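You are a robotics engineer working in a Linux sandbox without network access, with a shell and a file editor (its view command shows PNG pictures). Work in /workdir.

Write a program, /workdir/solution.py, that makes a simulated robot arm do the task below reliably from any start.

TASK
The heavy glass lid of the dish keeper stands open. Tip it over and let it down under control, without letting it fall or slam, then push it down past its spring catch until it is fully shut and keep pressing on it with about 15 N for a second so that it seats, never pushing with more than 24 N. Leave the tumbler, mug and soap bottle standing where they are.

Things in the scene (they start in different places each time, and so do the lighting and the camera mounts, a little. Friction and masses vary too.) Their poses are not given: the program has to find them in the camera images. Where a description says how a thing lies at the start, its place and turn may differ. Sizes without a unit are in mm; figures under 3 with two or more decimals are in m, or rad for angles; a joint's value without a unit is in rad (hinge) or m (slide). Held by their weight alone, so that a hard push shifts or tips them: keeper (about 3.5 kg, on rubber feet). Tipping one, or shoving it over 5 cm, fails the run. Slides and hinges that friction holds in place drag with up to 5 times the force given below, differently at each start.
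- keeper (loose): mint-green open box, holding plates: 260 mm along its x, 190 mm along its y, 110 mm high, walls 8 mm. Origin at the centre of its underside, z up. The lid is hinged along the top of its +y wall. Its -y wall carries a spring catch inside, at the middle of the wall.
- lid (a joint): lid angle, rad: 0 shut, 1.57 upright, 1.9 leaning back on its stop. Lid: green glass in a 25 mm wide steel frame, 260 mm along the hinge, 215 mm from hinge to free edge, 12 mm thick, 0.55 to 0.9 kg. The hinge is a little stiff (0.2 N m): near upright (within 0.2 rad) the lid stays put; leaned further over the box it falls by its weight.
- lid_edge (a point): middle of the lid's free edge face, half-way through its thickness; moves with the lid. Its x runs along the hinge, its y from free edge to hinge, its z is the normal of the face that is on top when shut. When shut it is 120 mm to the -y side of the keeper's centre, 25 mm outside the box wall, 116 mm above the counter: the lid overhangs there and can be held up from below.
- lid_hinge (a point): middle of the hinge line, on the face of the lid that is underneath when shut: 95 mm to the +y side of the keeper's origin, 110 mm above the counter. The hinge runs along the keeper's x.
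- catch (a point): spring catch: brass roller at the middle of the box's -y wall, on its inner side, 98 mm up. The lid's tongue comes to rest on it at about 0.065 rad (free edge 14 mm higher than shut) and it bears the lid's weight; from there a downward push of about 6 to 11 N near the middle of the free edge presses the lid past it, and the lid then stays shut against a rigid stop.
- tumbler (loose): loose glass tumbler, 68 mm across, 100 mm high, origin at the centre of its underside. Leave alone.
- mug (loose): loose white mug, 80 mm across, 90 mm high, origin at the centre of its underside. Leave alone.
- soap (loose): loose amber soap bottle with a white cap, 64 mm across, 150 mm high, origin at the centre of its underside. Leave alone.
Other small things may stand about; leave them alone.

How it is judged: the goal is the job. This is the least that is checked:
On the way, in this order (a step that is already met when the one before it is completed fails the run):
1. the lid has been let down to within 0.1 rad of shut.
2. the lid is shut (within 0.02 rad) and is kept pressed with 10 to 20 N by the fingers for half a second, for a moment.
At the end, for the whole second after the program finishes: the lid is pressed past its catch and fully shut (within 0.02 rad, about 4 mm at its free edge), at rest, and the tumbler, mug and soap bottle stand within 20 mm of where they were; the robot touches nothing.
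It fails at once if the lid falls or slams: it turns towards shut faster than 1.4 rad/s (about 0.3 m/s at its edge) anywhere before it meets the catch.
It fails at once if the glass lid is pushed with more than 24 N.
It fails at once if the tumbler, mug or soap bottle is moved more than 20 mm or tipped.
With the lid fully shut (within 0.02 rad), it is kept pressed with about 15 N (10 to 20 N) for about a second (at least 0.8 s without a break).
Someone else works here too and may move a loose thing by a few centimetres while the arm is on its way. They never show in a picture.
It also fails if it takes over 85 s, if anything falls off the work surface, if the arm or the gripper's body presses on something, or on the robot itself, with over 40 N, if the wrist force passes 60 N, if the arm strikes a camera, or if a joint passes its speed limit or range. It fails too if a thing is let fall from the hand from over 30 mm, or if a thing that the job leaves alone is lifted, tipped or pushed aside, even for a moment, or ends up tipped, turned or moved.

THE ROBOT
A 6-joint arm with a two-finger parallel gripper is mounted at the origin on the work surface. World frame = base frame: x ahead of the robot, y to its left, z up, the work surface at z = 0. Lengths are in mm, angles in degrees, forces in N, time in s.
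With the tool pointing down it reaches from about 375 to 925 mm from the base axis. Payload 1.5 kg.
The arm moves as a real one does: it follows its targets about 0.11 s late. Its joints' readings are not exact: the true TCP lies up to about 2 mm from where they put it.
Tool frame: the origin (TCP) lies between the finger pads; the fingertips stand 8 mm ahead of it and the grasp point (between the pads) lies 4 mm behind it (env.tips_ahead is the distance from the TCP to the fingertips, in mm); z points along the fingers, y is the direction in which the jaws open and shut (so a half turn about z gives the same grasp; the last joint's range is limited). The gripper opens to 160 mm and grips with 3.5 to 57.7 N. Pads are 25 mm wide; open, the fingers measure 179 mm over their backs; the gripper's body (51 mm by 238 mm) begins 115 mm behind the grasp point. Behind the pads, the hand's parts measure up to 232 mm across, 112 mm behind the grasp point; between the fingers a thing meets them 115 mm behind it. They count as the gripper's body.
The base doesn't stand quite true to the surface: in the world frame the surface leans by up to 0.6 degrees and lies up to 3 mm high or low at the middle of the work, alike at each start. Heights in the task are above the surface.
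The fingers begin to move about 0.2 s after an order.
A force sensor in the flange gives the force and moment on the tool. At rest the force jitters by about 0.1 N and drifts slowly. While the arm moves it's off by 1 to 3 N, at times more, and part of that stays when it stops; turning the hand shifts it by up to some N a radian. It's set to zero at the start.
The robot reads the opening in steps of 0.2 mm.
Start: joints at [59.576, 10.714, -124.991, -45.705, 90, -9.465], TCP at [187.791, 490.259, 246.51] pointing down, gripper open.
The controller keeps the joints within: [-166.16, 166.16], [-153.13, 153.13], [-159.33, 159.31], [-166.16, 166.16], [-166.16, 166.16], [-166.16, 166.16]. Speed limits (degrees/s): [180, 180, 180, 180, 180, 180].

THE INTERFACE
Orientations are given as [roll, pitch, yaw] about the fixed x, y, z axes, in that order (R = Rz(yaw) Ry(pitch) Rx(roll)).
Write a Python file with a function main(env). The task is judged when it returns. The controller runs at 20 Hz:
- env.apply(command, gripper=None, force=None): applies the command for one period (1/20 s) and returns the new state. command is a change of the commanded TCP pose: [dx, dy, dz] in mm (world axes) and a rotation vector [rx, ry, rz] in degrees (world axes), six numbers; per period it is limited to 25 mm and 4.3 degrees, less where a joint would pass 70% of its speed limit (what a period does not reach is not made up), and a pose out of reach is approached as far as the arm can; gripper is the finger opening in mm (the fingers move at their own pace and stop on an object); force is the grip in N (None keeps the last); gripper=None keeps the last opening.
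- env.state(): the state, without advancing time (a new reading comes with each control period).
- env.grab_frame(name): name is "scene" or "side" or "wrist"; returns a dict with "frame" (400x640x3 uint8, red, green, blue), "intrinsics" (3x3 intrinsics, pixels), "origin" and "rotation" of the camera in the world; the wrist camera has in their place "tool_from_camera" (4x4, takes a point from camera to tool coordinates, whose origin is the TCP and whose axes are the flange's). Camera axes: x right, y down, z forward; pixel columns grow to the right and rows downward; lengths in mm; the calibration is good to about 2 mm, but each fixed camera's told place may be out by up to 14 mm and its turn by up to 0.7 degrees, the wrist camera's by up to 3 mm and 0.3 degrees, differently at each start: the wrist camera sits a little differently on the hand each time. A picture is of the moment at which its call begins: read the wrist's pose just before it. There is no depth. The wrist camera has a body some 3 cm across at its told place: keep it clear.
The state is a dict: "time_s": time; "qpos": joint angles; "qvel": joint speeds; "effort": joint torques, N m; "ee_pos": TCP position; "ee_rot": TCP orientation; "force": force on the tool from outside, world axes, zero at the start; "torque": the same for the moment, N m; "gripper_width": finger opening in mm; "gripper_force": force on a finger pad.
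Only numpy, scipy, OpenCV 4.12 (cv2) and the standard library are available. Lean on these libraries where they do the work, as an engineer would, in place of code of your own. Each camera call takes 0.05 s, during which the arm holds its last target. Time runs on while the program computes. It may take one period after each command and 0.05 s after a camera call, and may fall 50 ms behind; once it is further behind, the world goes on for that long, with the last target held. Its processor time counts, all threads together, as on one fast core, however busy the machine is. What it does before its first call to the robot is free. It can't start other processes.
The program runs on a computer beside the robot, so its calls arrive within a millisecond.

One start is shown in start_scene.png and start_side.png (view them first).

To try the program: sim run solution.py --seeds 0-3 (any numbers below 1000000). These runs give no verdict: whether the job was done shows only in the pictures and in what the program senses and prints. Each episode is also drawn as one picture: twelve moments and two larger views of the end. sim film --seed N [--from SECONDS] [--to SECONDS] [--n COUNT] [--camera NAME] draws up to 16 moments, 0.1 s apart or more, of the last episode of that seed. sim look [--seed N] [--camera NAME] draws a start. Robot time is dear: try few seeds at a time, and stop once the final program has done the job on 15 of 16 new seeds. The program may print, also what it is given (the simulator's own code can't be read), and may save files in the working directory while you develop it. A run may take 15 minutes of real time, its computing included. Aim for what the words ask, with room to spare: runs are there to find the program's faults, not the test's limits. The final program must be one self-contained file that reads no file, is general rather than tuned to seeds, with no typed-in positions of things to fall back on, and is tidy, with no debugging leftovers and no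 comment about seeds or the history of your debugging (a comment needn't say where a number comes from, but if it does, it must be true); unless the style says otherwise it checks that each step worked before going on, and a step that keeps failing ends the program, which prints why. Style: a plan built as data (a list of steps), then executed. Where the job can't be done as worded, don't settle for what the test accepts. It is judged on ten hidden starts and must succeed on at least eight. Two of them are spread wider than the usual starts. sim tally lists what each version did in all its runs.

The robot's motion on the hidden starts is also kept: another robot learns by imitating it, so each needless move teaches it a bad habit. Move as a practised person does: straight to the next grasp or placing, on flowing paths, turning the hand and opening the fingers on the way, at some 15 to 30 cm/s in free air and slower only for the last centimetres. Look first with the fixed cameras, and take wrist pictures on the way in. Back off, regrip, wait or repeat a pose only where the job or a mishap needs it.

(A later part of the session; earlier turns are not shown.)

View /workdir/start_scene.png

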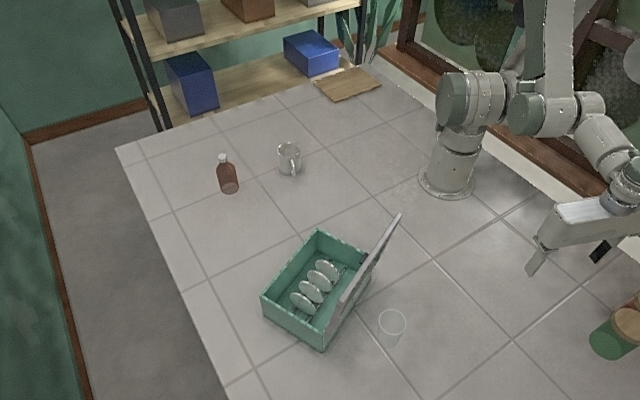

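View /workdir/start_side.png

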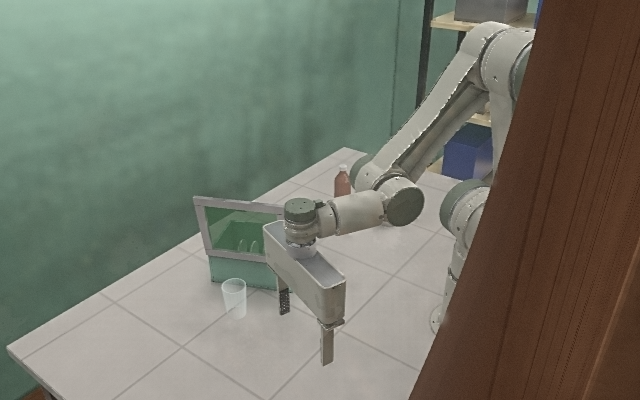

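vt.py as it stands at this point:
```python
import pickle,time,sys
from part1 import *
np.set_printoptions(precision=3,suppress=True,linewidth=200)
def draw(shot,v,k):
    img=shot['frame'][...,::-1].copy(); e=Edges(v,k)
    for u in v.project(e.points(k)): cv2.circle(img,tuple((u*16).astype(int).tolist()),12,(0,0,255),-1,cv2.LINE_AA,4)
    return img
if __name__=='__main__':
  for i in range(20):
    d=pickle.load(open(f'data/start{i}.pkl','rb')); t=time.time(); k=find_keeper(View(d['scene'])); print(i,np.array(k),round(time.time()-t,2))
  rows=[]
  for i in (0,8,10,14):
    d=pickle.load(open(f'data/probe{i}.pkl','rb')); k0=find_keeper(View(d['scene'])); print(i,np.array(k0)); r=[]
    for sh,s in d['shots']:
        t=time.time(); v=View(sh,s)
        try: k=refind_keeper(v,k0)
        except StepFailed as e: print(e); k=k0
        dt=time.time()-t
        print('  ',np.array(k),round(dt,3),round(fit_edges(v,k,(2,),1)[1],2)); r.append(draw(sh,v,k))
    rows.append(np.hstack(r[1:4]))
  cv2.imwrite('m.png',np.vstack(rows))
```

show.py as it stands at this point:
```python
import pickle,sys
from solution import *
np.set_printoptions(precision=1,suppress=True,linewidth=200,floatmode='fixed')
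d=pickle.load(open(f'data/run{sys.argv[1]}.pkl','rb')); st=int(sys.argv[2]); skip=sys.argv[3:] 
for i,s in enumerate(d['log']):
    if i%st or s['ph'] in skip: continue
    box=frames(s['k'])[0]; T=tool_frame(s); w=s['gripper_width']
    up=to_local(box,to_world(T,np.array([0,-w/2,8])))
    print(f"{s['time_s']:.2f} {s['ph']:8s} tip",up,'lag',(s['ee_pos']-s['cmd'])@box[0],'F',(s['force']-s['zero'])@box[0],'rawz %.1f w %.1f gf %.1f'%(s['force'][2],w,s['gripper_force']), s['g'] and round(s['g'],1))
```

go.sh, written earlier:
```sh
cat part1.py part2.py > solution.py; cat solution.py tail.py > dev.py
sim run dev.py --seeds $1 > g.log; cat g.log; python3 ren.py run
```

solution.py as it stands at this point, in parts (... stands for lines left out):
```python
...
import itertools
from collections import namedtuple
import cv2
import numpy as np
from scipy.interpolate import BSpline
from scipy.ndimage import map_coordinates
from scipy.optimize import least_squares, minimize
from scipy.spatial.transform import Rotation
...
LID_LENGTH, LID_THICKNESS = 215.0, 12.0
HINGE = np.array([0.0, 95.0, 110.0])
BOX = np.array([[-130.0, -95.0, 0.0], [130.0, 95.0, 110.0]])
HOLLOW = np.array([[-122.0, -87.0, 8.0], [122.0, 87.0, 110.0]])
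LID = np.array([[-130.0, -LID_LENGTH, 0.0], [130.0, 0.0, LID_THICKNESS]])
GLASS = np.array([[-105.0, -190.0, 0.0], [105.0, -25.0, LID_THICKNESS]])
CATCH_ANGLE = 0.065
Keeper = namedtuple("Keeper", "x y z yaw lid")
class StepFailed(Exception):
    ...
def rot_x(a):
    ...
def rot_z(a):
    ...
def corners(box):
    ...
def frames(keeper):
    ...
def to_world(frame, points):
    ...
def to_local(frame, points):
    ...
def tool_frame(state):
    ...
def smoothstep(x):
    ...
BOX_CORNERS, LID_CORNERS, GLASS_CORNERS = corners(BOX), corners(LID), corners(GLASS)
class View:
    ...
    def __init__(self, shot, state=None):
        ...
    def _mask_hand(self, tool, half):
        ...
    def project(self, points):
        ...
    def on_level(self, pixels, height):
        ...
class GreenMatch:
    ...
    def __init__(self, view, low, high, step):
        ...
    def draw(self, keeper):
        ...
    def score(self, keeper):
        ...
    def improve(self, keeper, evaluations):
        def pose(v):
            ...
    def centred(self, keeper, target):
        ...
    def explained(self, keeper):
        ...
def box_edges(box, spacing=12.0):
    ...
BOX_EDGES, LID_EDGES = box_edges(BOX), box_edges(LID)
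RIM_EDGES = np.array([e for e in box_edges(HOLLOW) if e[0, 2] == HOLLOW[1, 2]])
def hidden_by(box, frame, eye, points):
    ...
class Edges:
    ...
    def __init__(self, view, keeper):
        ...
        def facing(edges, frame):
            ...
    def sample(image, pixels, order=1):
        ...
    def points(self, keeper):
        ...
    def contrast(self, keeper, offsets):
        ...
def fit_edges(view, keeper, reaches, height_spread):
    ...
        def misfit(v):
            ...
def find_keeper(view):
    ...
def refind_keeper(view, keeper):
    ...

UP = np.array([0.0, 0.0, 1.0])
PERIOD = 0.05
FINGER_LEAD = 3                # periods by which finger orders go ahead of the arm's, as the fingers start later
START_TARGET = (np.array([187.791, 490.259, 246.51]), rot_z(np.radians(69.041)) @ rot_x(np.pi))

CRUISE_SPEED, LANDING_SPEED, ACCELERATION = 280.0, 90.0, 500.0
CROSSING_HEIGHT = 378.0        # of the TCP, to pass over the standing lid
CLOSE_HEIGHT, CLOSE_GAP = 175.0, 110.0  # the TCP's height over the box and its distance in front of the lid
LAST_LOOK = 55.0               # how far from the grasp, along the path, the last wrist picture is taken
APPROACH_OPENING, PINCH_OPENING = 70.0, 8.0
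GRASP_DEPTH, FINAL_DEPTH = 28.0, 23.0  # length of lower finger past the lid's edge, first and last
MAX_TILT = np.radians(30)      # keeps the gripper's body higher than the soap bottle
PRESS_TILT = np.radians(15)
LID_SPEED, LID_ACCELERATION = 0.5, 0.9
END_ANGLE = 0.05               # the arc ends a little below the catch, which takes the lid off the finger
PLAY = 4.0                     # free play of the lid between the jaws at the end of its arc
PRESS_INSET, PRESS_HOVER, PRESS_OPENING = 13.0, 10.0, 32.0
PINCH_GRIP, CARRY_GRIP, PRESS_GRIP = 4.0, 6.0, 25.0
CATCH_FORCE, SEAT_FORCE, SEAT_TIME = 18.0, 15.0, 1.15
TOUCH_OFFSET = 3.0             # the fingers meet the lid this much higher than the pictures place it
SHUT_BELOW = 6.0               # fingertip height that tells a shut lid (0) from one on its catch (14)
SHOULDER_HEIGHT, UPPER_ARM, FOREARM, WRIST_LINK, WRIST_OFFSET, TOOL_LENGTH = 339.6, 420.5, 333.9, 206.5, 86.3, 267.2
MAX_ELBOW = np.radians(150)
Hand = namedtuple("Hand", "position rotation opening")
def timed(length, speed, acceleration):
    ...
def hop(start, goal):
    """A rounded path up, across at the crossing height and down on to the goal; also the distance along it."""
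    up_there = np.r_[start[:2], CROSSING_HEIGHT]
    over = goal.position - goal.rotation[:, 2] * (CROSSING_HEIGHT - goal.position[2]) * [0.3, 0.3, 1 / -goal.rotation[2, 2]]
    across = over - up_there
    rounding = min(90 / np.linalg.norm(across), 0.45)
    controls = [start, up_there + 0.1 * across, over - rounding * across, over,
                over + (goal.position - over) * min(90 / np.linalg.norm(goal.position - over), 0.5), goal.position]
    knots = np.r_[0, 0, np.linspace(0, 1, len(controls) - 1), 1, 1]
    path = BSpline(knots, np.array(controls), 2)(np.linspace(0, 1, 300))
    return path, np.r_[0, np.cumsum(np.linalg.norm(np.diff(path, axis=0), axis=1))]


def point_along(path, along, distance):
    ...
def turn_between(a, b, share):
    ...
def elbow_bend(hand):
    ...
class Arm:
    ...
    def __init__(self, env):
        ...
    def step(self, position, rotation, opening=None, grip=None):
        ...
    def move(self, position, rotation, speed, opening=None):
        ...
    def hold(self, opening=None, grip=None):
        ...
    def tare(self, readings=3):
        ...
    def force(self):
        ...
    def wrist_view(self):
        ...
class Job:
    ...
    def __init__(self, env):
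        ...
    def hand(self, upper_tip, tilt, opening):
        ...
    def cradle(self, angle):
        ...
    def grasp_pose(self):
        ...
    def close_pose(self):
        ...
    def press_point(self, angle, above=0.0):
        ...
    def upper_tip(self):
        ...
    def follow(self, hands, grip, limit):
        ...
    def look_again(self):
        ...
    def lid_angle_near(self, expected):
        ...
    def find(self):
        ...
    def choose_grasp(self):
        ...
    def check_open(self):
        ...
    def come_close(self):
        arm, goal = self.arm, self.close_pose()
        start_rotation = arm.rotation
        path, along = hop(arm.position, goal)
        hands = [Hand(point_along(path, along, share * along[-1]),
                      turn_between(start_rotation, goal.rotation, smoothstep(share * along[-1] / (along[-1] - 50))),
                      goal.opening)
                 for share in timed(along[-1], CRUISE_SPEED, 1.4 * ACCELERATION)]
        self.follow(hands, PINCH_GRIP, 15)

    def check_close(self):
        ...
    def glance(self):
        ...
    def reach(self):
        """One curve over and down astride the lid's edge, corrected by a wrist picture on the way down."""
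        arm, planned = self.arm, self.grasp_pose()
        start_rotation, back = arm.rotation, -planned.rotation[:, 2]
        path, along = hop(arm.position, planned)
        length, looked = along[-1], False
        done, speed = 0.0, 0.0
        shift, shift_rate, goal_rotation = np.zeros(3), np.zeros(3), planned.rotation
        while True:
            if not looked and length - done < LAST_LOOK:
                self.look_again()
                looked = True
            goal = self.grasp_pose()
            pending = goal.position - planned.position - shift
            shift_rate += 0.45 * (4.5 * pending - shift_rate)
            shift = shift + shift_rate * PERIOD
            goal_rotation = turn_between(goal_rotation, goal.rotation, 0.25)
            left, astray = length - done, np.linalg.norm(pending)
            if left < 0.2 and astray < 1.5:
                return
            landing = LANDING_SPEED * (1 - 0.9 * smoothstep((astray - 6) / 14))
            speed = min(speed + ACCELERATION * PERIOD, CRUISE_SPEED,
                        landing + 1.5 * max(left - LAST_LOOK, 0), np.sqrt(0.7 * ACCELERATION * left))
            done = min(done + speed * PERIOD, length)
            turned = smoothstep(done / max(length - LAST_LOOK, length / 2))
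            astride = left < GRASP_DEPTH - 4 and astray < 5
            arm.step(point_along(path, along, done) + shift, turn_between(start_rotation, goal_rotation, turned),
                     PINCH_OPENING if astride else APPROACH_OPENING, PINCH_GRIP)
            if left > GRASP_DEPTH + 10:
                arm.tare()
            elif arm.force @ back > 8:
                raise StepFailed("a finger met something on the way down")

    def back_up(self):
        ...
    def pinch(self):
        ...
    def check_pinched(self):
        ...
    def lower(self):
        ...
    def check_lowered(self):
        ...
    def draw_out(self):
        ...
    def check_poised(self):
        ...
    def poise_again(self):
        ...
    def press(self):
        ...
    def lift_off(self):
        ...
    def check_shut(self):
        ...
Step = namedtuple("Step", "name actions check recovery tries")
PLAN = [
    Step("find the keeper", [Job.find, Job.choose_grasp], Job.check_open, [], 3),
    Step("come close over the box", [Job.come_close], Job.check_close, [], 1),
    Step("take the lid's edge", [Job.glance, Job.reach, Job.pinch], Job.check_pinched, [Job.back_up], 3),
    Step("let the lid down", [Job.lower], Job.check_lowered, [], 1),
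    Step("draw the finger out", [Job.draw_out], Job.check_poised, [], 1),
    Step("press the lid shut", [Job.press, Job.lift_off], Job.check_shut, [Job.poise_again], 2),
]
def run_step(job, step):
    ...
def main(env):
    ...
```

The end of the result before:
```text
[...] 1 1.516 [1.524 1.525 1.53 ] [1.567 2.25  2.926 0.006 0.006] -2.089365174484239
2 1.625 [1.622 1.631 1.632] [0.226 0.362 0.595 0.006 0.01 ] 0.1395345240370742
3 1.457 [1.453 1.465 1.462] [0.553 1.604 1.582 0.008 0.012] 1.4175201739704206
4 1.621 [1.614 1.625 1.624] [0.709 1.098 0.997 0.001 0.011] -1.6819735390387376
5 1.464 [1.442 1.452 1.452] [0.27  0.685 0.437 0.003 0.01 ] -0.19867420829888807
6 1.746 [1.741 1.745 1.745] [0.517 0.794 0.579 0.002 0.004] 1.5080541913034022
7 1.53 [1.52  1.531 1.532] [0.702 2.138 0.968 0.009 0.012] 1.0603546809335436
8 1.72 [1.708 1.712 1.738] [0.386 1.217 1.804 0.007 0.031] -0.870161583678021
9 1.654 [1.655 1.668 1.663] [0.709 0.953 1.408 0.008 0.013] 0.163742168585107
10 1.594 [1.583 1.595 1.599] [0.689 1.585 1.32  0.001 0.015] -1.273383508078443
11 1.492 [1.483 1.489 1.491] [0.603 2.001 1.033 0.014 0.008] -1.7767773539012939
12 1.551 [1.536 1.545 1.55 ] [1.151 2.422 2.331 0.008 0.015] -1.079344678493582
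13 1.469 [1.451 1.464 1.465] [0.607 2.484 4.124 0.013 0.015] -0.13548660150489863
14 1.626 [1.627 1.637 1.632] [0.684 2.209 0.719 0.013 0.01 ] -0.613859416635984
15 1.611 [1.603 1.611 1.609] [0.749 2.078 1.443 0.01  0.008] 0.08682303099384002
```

```bash
cd /workdir; python3 - <<'E'
def rep(a,b):
    global s
    assert s.count(a)==1,a
    s=s.replace(a,b)
def between(a,b,new):
    global s
    i=s.index(a);j=s.index(b,i);s=s[:i]+new+s[j:]
s=open('part2.py').read()
between("    up_there = np.r_","    knots",'''    above_start, above_goal = np.r_[start[:2], CROSSING_HEIGHT], np.r_[goal[:2], CROSSING_HEIGHT]
    across = above_goal - above_start
    rounding = min(150 / max(np.linalg.norm(across), 1), 0.6)
    controls = [start, above_start + 0.1 * across, above_goal - rounding * across, above_goal, goal]
''')
rep("hop(arm.position, goal)","hop(arm.position, goal.position)")
rep("hop(arm.position, planned)","hop(arm.position, planned.position)")
rep("175.0, 110.0","175.0, 122.0")
rep("CROSSING_HEIGHT = 378.0","CROSSING_HEIGHT = 374.0")
rep("landing + 1.5 * max","landing + 2.0 * max")
open('part2.py','w').write(s)
E
cat part1.py part2.py > solution.py; python3 clear.py | sed -n '1,22p;38,70p'; for s in 3 8 12 13; do bash go.sh $s | grep -v -e drawn -e printed -e ' H ' -e ' run$'; python3 summ.py $s; done
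```

```text
x y z yaw lid off c1 c2 elbA elbB minelb dist t1 t2 turn
[ 377.8 -145.6   -1.    -1.     1.3    0.    10.    19.8  125.    85.5   66.8  175.     2.6    2.4    1.7]
[729.4 259.3   0.3   0.7   1.8  90.   27.5  28.4 147.9 158.1 121.9 193.7   3.9   2.4   3.5]
[[522.9 -81.6   0.1  -0.8   1.7   0.   10.   22.8 143.  148.6  94.6 175.    3.5   2.4   3. ]
 [641.8 227.1   0.1   0.1   1.7   0.   10.2  23.  125.  105.3  77.2 175.    3.1   2.4   2.6]
 [604.7 147.1  -0.6   0.3   1.7   0.   10.2  22.7 125.  105.7  95.4 175.    3.1   2.4   2.6]
 [605.3 196.3  -0.2   0.4   1.7   0.   10.3  22.7 125.  103.4  92.8 175.    3.    2.4   2.6]
 [504.   56.1  -0.5  -0.1   1.7   0.   10.4  23.1 134.  133.2 107.9 175.    3.1   2.4   2.6]]
[[ 501.8  -74.5   -0.6   -0.3    1.8    0.    17.8   19.8  134.1  133.3  104.5  175.     3.5    2.4    2.8]
 [ 624.2 -105.4    0.1   -0.4    1.8    0.    16.    20.4  125.2  116.1   81.8  175.     3.8    2.4    2.8]
 [ 611.9    9.9   -0.3   -0.4    1.8    0.    15.6   20.6  125.   125.8   81.3  175.     3.5    2.4    2.8]
 [ 484.    32.3   -0.5   -0.2    1.8    0.    14.8   20.9  140.3  140.   106.4  175.     3.1    2.4    2.8]
 [ 576.2  -89.    -0.3   -0.4    1.8    0.    14.7   20.9  126.5  122.8   92.8  175.     3.7    2.4    2.8]]
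[[450.8 110.3  -0.   -0.3   1.4  60.   16.8  26.5 147.9 152.9 114.2 186.9   3.1   2.4   2.8]
 [449.7  16.8  -0.4  -0.3   1.6   0.   15.7  25.1 147.5 148.1 115.  175.7   3.2   2.4   2.7]
 [418.5 -35.8  -0.4  -0.3   1.6   0.   14.9  27.4 147.2 148.1 121.9 177.6   3.3   2.4   2.5]
 [450.3  60.3  -0.3  -0.2   1.4   0.   15.4  26.9 146.3 148.1 120.8 183.5   3.1   2.4   2.6]]
[[475.  210.5  -0.5  -0.6   1.7  90.   11.7  23.4 145.4 158.1  84.4 180.7   2.8   2.4   3.5]
 [450.8 110.3  -0.   -0.3   1.4  60.   16.8  26.5 147.9 152.9 114.2 186.9   3.1   2.4   2.8]
 [489.6  17.2  -0.6  -0.6   1.6  60.   17.8  24.8 146.3 152.8  98.6 178.    3.3   2.4   3. ]
 [484.5 202.4  -0.6  -0.2   1.7   0.   12.   23.4 143.9 149.1  96.8 175.    2.7   2.4   3.1]]
[[-527.9  501.5  246.9]
 [-114.4   91.5  374.1]
 [ -84.9   62.2  374.1]
 [ -55.4   33.   374.1]
 [ -28.6    6.4  360. ]
 [ -13.4   -8.7  324.8]
 [  -5.8  -16.3  284.7]
 [  -1.9  -20.1  243.5]
 [  -0.3  -21.7  203.9]
 [  -0.   -22.   179.9]
 [  -0.   -22.   175. ]
 [  -0.   -21.5  182.5]
 [   0.   -20.2  201.2]
 [  -0.   -18.   231.1]
 [  -0.   -14.3  271.2]
 [  -0.    -9.4  312.9]
 [   0.    -2.3  351.5]
 [  -0.    18.3  374.1]
 [  -0.    49.6  374.1]
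 [   0.    75.   373.4]
 [  -0.    90.9  364.5]
 [  -0.    98.4  352.8]
 [  -0.   102.5  340. ]
 [  -0.   104.6  326.6]
 [   0.   105.4  315.9]
 [  -0.   105.5  309.4]]
seed 3: ran (16.88 s, 0.08 s of it while the program computed)
  peaks (forces smoothed over 0.04 s; joint_speed as a share of its limit): {'wrist_N': 14.93, 'joint_speed': 0.3}; upsets: ['keeper was moved 25 mm at 3.2 s']
      scene [464.232 -90.98   -0.181   0.177   1.457]
      seen [450.162 -67.522   3.34    0.177   1.457]
      seen [450.966 -69.396   1.04    0.178   1.468]
       lid [452.622 -67.616   2.436   0.199   0.032] 0.72
       lid [450.994 -65.519   1.021   0.177  -0.021] 0.97
    The lid is shut and seated.
3   MOVED 25 mm at dist 302 come_close
3 T 15.5 reach 4.0 | pinch F 4.0 | lower F 11.6 gf(2nd half) 1.2 end 0.6| draw F 2.7 gf 0.3 | catch z 136.0 pk 14.5 | shut z 123.2 (abs 125.4) pk 15.6  Fend [-2.8  1.2 15.1] gf 7.4 in band 1.20 after 0.7 q3 -129
seed 8: ran (17.37 s, 0.12 s of it while the program computed)
  peaks (forces smoothed over 0.04 s; joint_speed as a share of its limit): {'wrist_N': 16.21, 'joint_speed': 0.32}; upsets: ['keeper was moved 16 mm at 2.9 s']
      scene [578.209 211.426  -0.195   0.034   1.72 ]
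      seen [576.82  234.201  -0.207   0.032   1.693]
      seen [575.109 234.585   1.553   0.037   1.694]
      seen [575.298 232.362  -0.047   0.036   1.711]
       lid [576.29  231.785   0.511   0.034   0.127] 1.0
       lid [577.447 235.759  -0.957   0.034  -0.041] 0.95
    The lid is shut and seated.
8   MOVED 16 mm at dist 201 come_close
8 T 16.0 reach 5.1 | pinch F 4.5 | lower F 9.2 gf(2nd half) 1.4 end 0.9| draw F 2.2 gf 0.3 | catch z 135.2 pk 18.9 | shut z 122.2 (abs 122.6) pk 14.5  Fend [ 0.7 -0.6 14.5] gf 7.1 in band 1.35 after 0.8 q3 -125
seed 12: ran (16.34 s, 0.09 s of it while the program computed)
  peaks (forces smoothed over 0.04 s; joint_speed as a share of its limit): {'wrist_N': 14.01, 'joint_speed': 0.31}
      scene [459.037 156.532  -0.417   0.283   1.551]
      seen [455.827 163.4     0.984   0.278   1.502]
      seen [456.252 157.99    0.881   0.287   1.486]
      seen [455.741 158.952   3.65    0.287   1.475]
       lid [456.706 156.818   2.685   0.273   0.124] 0.98
       lid [457.606 160.428   0.727   0.279  -0.045] 0.99
    The lid is shut and seated.
12 T 15.0 reach 4.2 | pinch F 5.0 | lower F 8.9 gf(2nd half) 0.8 end 0.2| draw F 1.5 gf 0.0 | catch z 134.0 pk 16.0 | shut z 121.4 (abs 123.6) pk 15.7  Fend [-3.7 -0.5 14.9] gf 6.9 in band 1.20 after 1.2 q3 -135
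seed 13: ran (16.52 s, 0.07 s of it while the program computed)
  peaks (forces smoothed over 0.04 s; joint_speed as a share of its limit): {'wrist_N': 13.69, 'joint_speed': 0.26}; upsets: ['keeper was moved 32 mm at 3.0 s']
      scene [581.249  42.474  -0.27   -0.026   1.469]
      seen [573.201  16.216   1.812  -0.024   1.453]
      seen [573.354  14.034   1.416  -0.022   1.461]
      seen [573.684  12.927  -0.542  -0.023   1.469]
       lid [572.822  15.28    0.614  -0.031   0.072] 0.94
       lid [574.65   18.141  -0.649  -0.023  -0.05 ] 0.95
    The lid is shut and seated.
13   MOVED 32 mm at dist 287 come_close
13 T 15.2 reach 4.1 | pinch F 1.7 | lower F 5.7 gf(2nd half) 1.9 end 0.0| draw F 2.8 gf 0.0 | catch z 136.5 pk 14.6 | shut z 123.4 (abs 124.3) pk 15.1  Fend [-2.1 -0.8 15. ] gf 6.9 in band 1.30 after 1.3 q3 -125
```

```bash
cd /workdir; cat > ov.py <<'E'
import pickle,sys
from vt import *
im=[]
for n in sys.argv[1:]:
    d=pickle.load(open(f'data/run{n}.pkl','rb')); k=find_keeper(View(d['shots'][0][1])); r=[]
    for i,(_,sh,st) in enumerate(d['shots'][1:6]):
        v=View(sh,st)
        try:
            if i<3: k=kk=refind_keeper(v,k)
            else: kk,a=fit_edges(v,k._replace(lid=.065 if i==3 else .03),(8,5,3,2),1.)
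        except StepFailed as e: print(n,i,e); kk=k
        if i!=1: r.append(cv2.resize(draw(sh,v,kk),None,fx=.78,fy=.78,interpolation=cv2.INTER_AREA))
    im.append(np.hstack(r))
cv2.imwrite('m.png',np.vstack(im))
E
python3 ov.py 3 8 12 13; python3 show.py 3 1 come_close reach press lift_off draw_out| head -32 | cut -c1-120;  python3 show.py 8 2 come_close reach lower pinch lift_off | cut -c1-120
```

View /workdir/m.png

```text
3 0 the wrist picture does not match the keeper
6.48 pinch    tip [ -0.4  89.8 301.6] lag [-0.3  0.1  0.5] F [-0.2  0.6 -0.8] rawz -0.5 w 17.8 gf 0.0 8.0
6.53 pinch    tip [ -0.5  85.7 301.1] lag [-0.5 -1.2  0.6] F [ 0.4 -2.2 -2.7] rawz -2.3 w 12.1 gf 3.4 8.0
6.58 pinch    tip [ -0.4  85.7 301.1] lag [-0.3 -1.1  0.7] F [-3.6 -0.6  1.7] rawz 2.1 w 12.1 gf 4.0 8.0
6.63 lower    tip [ -0.3  85.7 301.0] lag [-0.3 -1.1  0.8] F [-5.9 -0.1  5.1] rawz 5.4 w 12.1 gf 6.0 12.2
6.68 lower    tip [ -0.3  85.7 301.0] lag [-0.3 -0.8  0.8] F [-7.4 -0.2  6.2] rawz 6.5 w 12.1 gf 6.0 12.3
6.73 lower    tip [ -0.2  85.6 301.0] lag [-0.2 -0.2  0.9] F [-8.1  0.1  7.5] rawz 7.8 w 12.1 gf 6.0 12.3
6.78 lower    tip [ -0.2  85.7 300.9] lag [-0.2  0.9  0.9] F [-8.5  0.2  7.8] rawz 8.1 w 12.1 gf 6.0 12.4
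6.83 lower    tip [  0.1  85.8 300.8] lag [0.1 2.7 0.9] F [-1.9 -0.6  0.7] rawz 1.0 w 12.1 gf 1.0 12.5
6.88 lower    tip [  0.4  86.0 300.4] lag [0.4 5.1 0.7] F [-0.2  0.7 -0.9] rawz -0.6 w 12.3 gf 0.2 12.6
6.93 lower    tip [  0.6  85.9 300.2] lag [0.6 7.9 0.7] F [-2.3  4.6  2.4] rawz 2.7 w 12.3 gf 1.9 12.8
6.98 lower    tip [  0.7  84.5 300.0] lag [0.7 9.9 0.9] F [-1.2  6.5  2.5] rawz 2.8 w 12.5 gf 2.3 13.0
7.03 lower    tip [  0.6  80.8 299.8] lag [ 0.6 10.2  1.3] F [-1.1  4.4  1.4] rawz 1.8 w 12.5 gf 2.1 13.2
7.08 lower    tip [  0.6  77.1 299.5] lag [ 0.7 10.8  1.6] F [-1.0  4.9  1.9] rawz 2.2 w 12.7 gf 2.1 13.4
7.13 lower    tip [  0.6  72.9 299.0] lag [ 0.6 11.1  2.0] F [-0.8  5.0  0.5] rawz 0.8 w 12.7 gf 2.1 13.7
7.18 lower    tip [  0.6  68.4 298.4] lag [ 0.6 11.1  2.3] F [-2.0  4.8  2.4] rawz 2.7 w 12.9 gf 2.1 14.0
7.23 lower    tip [  0.7  63.7 297.7] lag [ 0.7 10.9  2.6] F [-1.5  3.4  2.3] rawz 2.6 w 13.1 gf 2.1 14.3
7.28 lower    tip [  0.7  59.0 296.8] lag [ 0.7 10.6  2.8] F [-1.9  3.4  2.9] rawz 3.2 w 13.3 gf 2.1 14.7
7.33 lower    tip [  0.7  54.2 295.8] lag [ 0.7 10.2  3.1] F [-3.5  3.4  4.1] rawz 4.4 w 13.7 gf 2.0 15.0
7.38 lower    tip [  0.7  49.6 294.7] lag [0.7 9.9 3.3] F [-2.2  3.7  2.8] rawz 3.2 w 13.9 gf 2.0 15.4
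7.43 lower    tip [  0.7  45.0 293.5] lag [0.7 9.6 3.5] F [-1.8  3.4  2.8] rawz 3.1 w 14.3 gf 1.9 15.9
7.48 lower    tip [  0.8  40.4 292.1] lag [0.7 9.4 3.8] F [-1.4  3.4  2.9] rawz 3.2 w 14.5 gf 1.9 16.3
7.53 lower    tip [  0.8  36.1 290.6] lag [0.8 9.2 4.0] F [-0.1  2.5  3.0] rawz 3.3 w 14.8 gf 1.8 16.8
7.58 lower    tip [  0.8  31.6 289.1] lag [0.8 8.9 4.3] F [-1.5  2.4  3.1] rawz 3.4 w 15.2 gf 1.7 17.3
7.63 lower    tip [  0.9  27.4 287.3] lag [0.9 8.8 4.5] F [-0.7  3.2  2.7] rawz 3.0 w 15.6 gf 1.7 17.8
7.68 lower    tip [  0.9  23.1 285.5] lag [0.9 8.6 4.7] F [-1.8  2.8  3.0] rawz 3.3 w 16.0 gf 1.6 18.4
7.73 lower    tip [  1.0  18.9 283.6] lag [0.9 8.4 4.9] F [-0.5  1.7  3.1] rawz 3.4 w 16.6 gf 1.6 19.0
7.78 lower    tip [  1.0  14.8 281.5] lag [1.0 8.2 5.2] F [-0.8  1.7  2.8] rawz 3.1 w 17.0 gf 1.5 19.6
7.83 lower    tip [  0.9  10.9 279.3] lag [0.9 8.1 5.3] F [0.5 1.4 2.7] rawz 3.0 w 17.6 gf 1.5 20.2
7.88 lower    tip [  0.8   7.0 277.0] lag [0.8 8.0 5.5] F [0.5 1.7 3.3] rawz 3.7 w 18.2 gf 1.4 20.8
7.93 lower    tip [  0.7   3.1 274.5] lag [0.7 7.8 5.6] F [0.2 2.6 3.3] rawz 3.6 w 18.6 gf 1.3 21.5
7.98 lower    tip [  0.6  -0.7 271.9] lag [0.5 7.7 5.7] F [-0.2  2.2  2.5] rawz 2.8 w 19.2 gf 1.3 22.2
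8.03 lower    tip [  0.4  -4.4 269.2] lag [0.4 7.6 5.8] F [0.4 1.4 2.4] rawz 2.7 w 19.8 gf 1.2 22.9
9.82 draw_out tip [ -0.0 -51.4 136.5] lag [-0.0  1.0 -0.3] F [ 0.5 -1.7  1.4] rawz 1.2 w 65.5 gf 0.2 65.5
9.93 draw_out tip [ -0.4 -51.6 136.6] lag [-0.3  5.3 -2.0] F [ 0.8 -0.2  0.7] rawz 0.5 w 65.5 gf 0.1 64.5
10.03 draw_out tip [ -1.7 -55.4 137.3] lag [-1.6  8.0 -3.7] F [-0.2 -0.6 -0.2] rawz -0.5 w 65.5 gf 0.0 59.9
10.12 draw_out tip [ -1.1 -63.1 139.7] lag [-1.2  6.1 -4.5] F [-0.2 -0.9 -0.1] rawz -0.4 w 64.7 gf 0.0 53.0
10.22 draw_out tip [ -0.4 -71.6 141.9] lag [-0.5  3.3 -5.3] F [ 0.2 -1.6 -0.7] rawz -0.9 w 61.2 gf 0.0 45.3
10.32 draw_out tip [  0.1 -79.3 144.3] lag [ 0.1  1.5 -4.9] F [ 0.8 -1.3 -0.7] rawz -0.9 w 55.0 gf 0.0 38.3
10.43 draw_out tip [  0.2 -85.4 146.5] lag [ 0.2  1.7 -3.6] F [-0.3  0.2 -0.0] rawz -0.3 w 47.7 gf 0.0 33.5
10.53 draw_out tip [  0.3 -91.2 148.3] lag [ 0.3  3.0 -1.6] F [-0.4 -0.1 -0.3] rawz -0.5 w 40.4 gf 0.0 32.1
10.62 draw_out tip [  0.4 -96.6 149.4] lag [0.4 4.6 0.4] F [0.4 0.4 1.0] rawz 0.8 w 34.8 gf 0.0 32.0
10.72 draw_out tip [   0.2 -101.4  149.4] lag [0.2 3.3 1.1] F [ 0.0 -0.3  0.1] rawz -0.1 w 32.5 gf 0.0 32.0
10.82 draw_out tip [  -0.2 -104.1  148.5] lag [-0.2  1.0  0.4] F [ 0.2 -0.1 -0.3] rawz -0.6 w 32.1 gf 0.0 None
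10.93 draw_out tip [  -0.1 -104.9  148.5] lag [-0.1  0.2  0.4] F [ 0.2 -0.7 -0.3] rawz -0.5 w 32.1 gf 0.0 None
11.03 press    tip [  -0.0 -104.9  148.3] lag [-0.0  0.2  2.8] F [-0.1  0.3  0.7] rawz 0.1 w 32.1 gf 0.0 None
11.12 press    tip [   0.5 -105.1  146.2] lag [0.5 0.0 3.3] F [-0.1  0.1 -0.0] rawz -0.6 w 32.1 gf 0.0 None
11.22 press    tip [   0.7 -105.3  143.4] lag [ 0.7 -0.2  2.5] F [-0.8 -0.3  2.3] rawz 1.7 w 32.1 gf 0.7 None
11.32 press    tip [   0.5 -105.4  141.1] lag [ 0.5 -0.3  1.4] F [ 0.3 -0.7  1.7] rawz 1.1 w 32.1 gf 0.7 None
11.43 press    tip [   0.5 -105.5  139.8] lag [ 0.5 -0.3  1.5] F [ 0.0 -0.6  1.8] rawz 1.2 w 32.1 gf 0.7 None
11.53 press    tip [   0.4 -105.4  138.6] lag [ 0.4 -0.3  1.6] F [ 0.6 -1.1  1.8] rawz 1.2 w 32.1 gf 0.7 None
11.62 press    tip [   0.3 -105.4  137.2] lag [ 0.3 -0.3  1.5] F [ 0.6 -1.1  1.8] rawz 1.2 w 32.1 gf 0.7 None
11.72 press    tip [   0.2 -105.4  135.8] lag [ 0.2 -0.3  1.4] F [ 0.3 -1.2  2.2] rawz 1.6 w 32.1 gf 0.7 None
11.82 press    tip [   0.3 -105.4  134.8] lag [ 0.3 -0.3  1.6] F [-4.0 -3.0  7.9] rawz 7.3 w 32.1 gf 3.5 None
11.93 press    tip [   0.4 -105.5  134.2] lag [ 0.4 -0.4  1.8] F [-9.5 -4.5 15.7] rawz 15.1 w 32.1 gf 7.1 None
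12.03 press    tip [   0.3 -105.6  133.3] lag [ 0.3 -0.5  1.2] F [-7.2 -4.3 12.2] rawz 11.6 w 32.1 gf 5.7 None
12.12 press    tip [   0.3 -105.6  132.8] lag [ 0.3 -0.5  1.4] F [-7.2 -4.2 11.2] rawz 10.6 w 32.1 gf 5.1 None
12.22 press    tip [   0.3 -105.7  132.1] lag [ 0.3 -0.6  1.4] F [-4.9 -3.4  9.3] rawz 8.7 w 32.1 gf 4.2 None
12.32 press    tip [   0.3 -105.8  131.2] lag [ 0.3 -0.7  1.4] F [-3.8 -3.2  7.6] rawz 7.0 w 32.1 gf 3.2 None
12.43 press    tip [   0.2 -106.0  130.0] lag [ 0.4 -0.8  1.0] F [-2.2 -3.4  5.2] rawz 4.6 w 31.9 gf 2.1 None
12.53 press    tip [   0.2 -105.6  129.3] lag [ 1.0 -0.3  0.9] F [ 0.1 -2.2  3.5] rawz 2.9 w 32.1 gf 1.3 None
12.62 press    tip [  -0.2 -105.1  128.9] lag [1.3 0.3 1.1] F [ 1.3 -1.1  2.9] rawz 2.3 w 32.1 gf 0.9 None
12.72 press    tip [  -2.1 -104.6  127.4] lag [0.2 0.8 0.4] F [ 0.3 -0.6  0.6] rawz 0.0 w 32.1 gf 0.0 None
12.82 press    tip [  -3.5 -104.7  126.1] lag [-0.3  0.9 -0.1] F [ 0.0 -0.2  0.7] rawz 0.1 w 32.1 gf 0.0 None
12.93 press    tip [  -3.6 -105.1  125.8] lag [0.4 0.6 0.5] F [0.2 0.3 0.4] rawz -0.1 w 32.1 gf 0.0 None
13.03 press    tip [  -4.2 -105.4  125.1] lag [0.6 0.4 0.7] F [ 0.7 -0.4  0.1] rawz -0.5 w 32.1 gf 0.0 None
13.12 press    tip [  -5.0 -105.7  124.3] lag [0.7 0.3 0.8] F [0.3 0.1 0.1] rawz -0.5 w 32.1 gf 0.0 None
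13.22 press    tip [  -5.8 -105.9  123.5] lag [0.8 0.2 0.8] F [0.3 0.1 0.0] rawz -0.6 w 32.1 gf 0.0 None
13.32 press    tip [  -6.6 -106.1  122.6] lag [0.9 0.2 0.9] F [0.2 0.4 0.6] rawz 0.0 w 32.1 gf 0.0 None
13.43 press    tip [  -6.8 -106.1  122.4] lag [1.5 0.3 1.5] F [ 0.2 -0.3  3.2] rawz 2.6 w 32.1 gf 1.3 None
13.53 press    tip [  -6.8 -106.1  122.3] lag [2.2 0.4 2.1] F [ 0.7 -1.1  5.7] rawz 5.1 w 32.1 gf 2.6 None
13.62 press    tip [  -6.8 -106.2  122.3] lag [2.7 0.4 2.5] F [ 0.9 -0.5  8.5] rawz 7.9 w 32.1 gf 3.8 None
13.72 press    tip [  -6.8 -106.2  122.3] lag [3.0 0.5 2.9] F [ 0.3 -0.3  9.3] rawz 8.7 w 32.1 gf 4.4 None
13.82 press    tip [  -6.8 -106.2  122.3] lag [3.3 0.5 3.2] F [ 0.5  0.0 10.4] rawz 9.8 w 32.1 gf 4.8 None
13.93 press    tip [  -6.8 -106.2  122.3] lag [3.6 0.5 3.5] F [ 0.5 -0.2 11.0] rawz 10.5 w 32.1 gf 5.2 None
14.03 press    tip [  -6.8 -106.2  122.2] lag [3.8 0.6 3.7] F [ 1.0 -0.0 11.9] rawz 11.3 w 32.1 gf 5.5 None
14.12 press    tip [  -6.8 -106.2  122.2] lag [4.0 0.6 3.8] F [ 0.6 -0.2 12.3] rawz 11.7 w 32.1 gf 5.8 None
14.22 press    tip [  -6.8 -106.2  122.2] lag [4.2 0.6 4.0] F [ 0.7 -0.5 12.3] rawz 11.7 w 32.1 gf 6.0 None
14.32 press    tip [  -6.8 -106.2  122.2] lag [4.3 0.7 4.1] F [ 0.7 -0.3 12.9] rawz 12.3 w 32.1 gf 6.2 None
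14.43 press    tip [  -6.8 -106.2  122.2] lag [4.4 0.7 4.2] F [ 0.9 -0.7 13.2] rawz 12.6 w 32.1 gf 6.4 None
14.53 press    tip [  -6.8 -106.2  122.2] lag [4.5 0.7 4.3] F [ 0.8 -0.2 13.5] rawz 12.9 w 32.1 gf 6.6 None
14.62 press    tip [  -6.8 -106.2  122.2] lag [4.6 0.7 4.4] F [ 0.9 -0.4 13.8] rawz 13.2 w 32.1 gf 6.7 None
14.72 press    tip [  -6.8 -106.2  122.2] lag [4.7 0.7 4.5] F [ 1.0 -0.5 13.8] rawz 13.2 w 32.1 gf 6.8 None
14.82 press    tip [  -6.8 -106.2  122.2] lag [4.8 0.7 4.6] F [ 0.8 -0.3 14.1] rawz 13.5 w 32.1 gf 6.9 None
14.93 press    tip [  -6.8 -106.2  122.2] lag [4.8 0.7 4.6] F [ 0.9 -0.4 14.1] rawz 13.5 w 32.1 gf 7.0 None
15.03 press    tip [  -6.8 -106.2  122.2] lag [4.9 0.7 4.7] F [ 0.9 -0.4 14.4] rawz 13.8 w 32.1 gf 7.0 None
15.12 press    tip [  -6.8 -106.2  122.2] lag [4.9 0.7 4.7] F [ 0.6 -0.5 14.3] rawz 13.8 w 32.1 gf 7.1 None
15.22 press    tip [  -6.8 -106.2  122.2] lag [4.9 0.7 4.7] F [ 0.7 -0.6 14.5] rawz 13.9 w 32.1 gf 7.1 None
```

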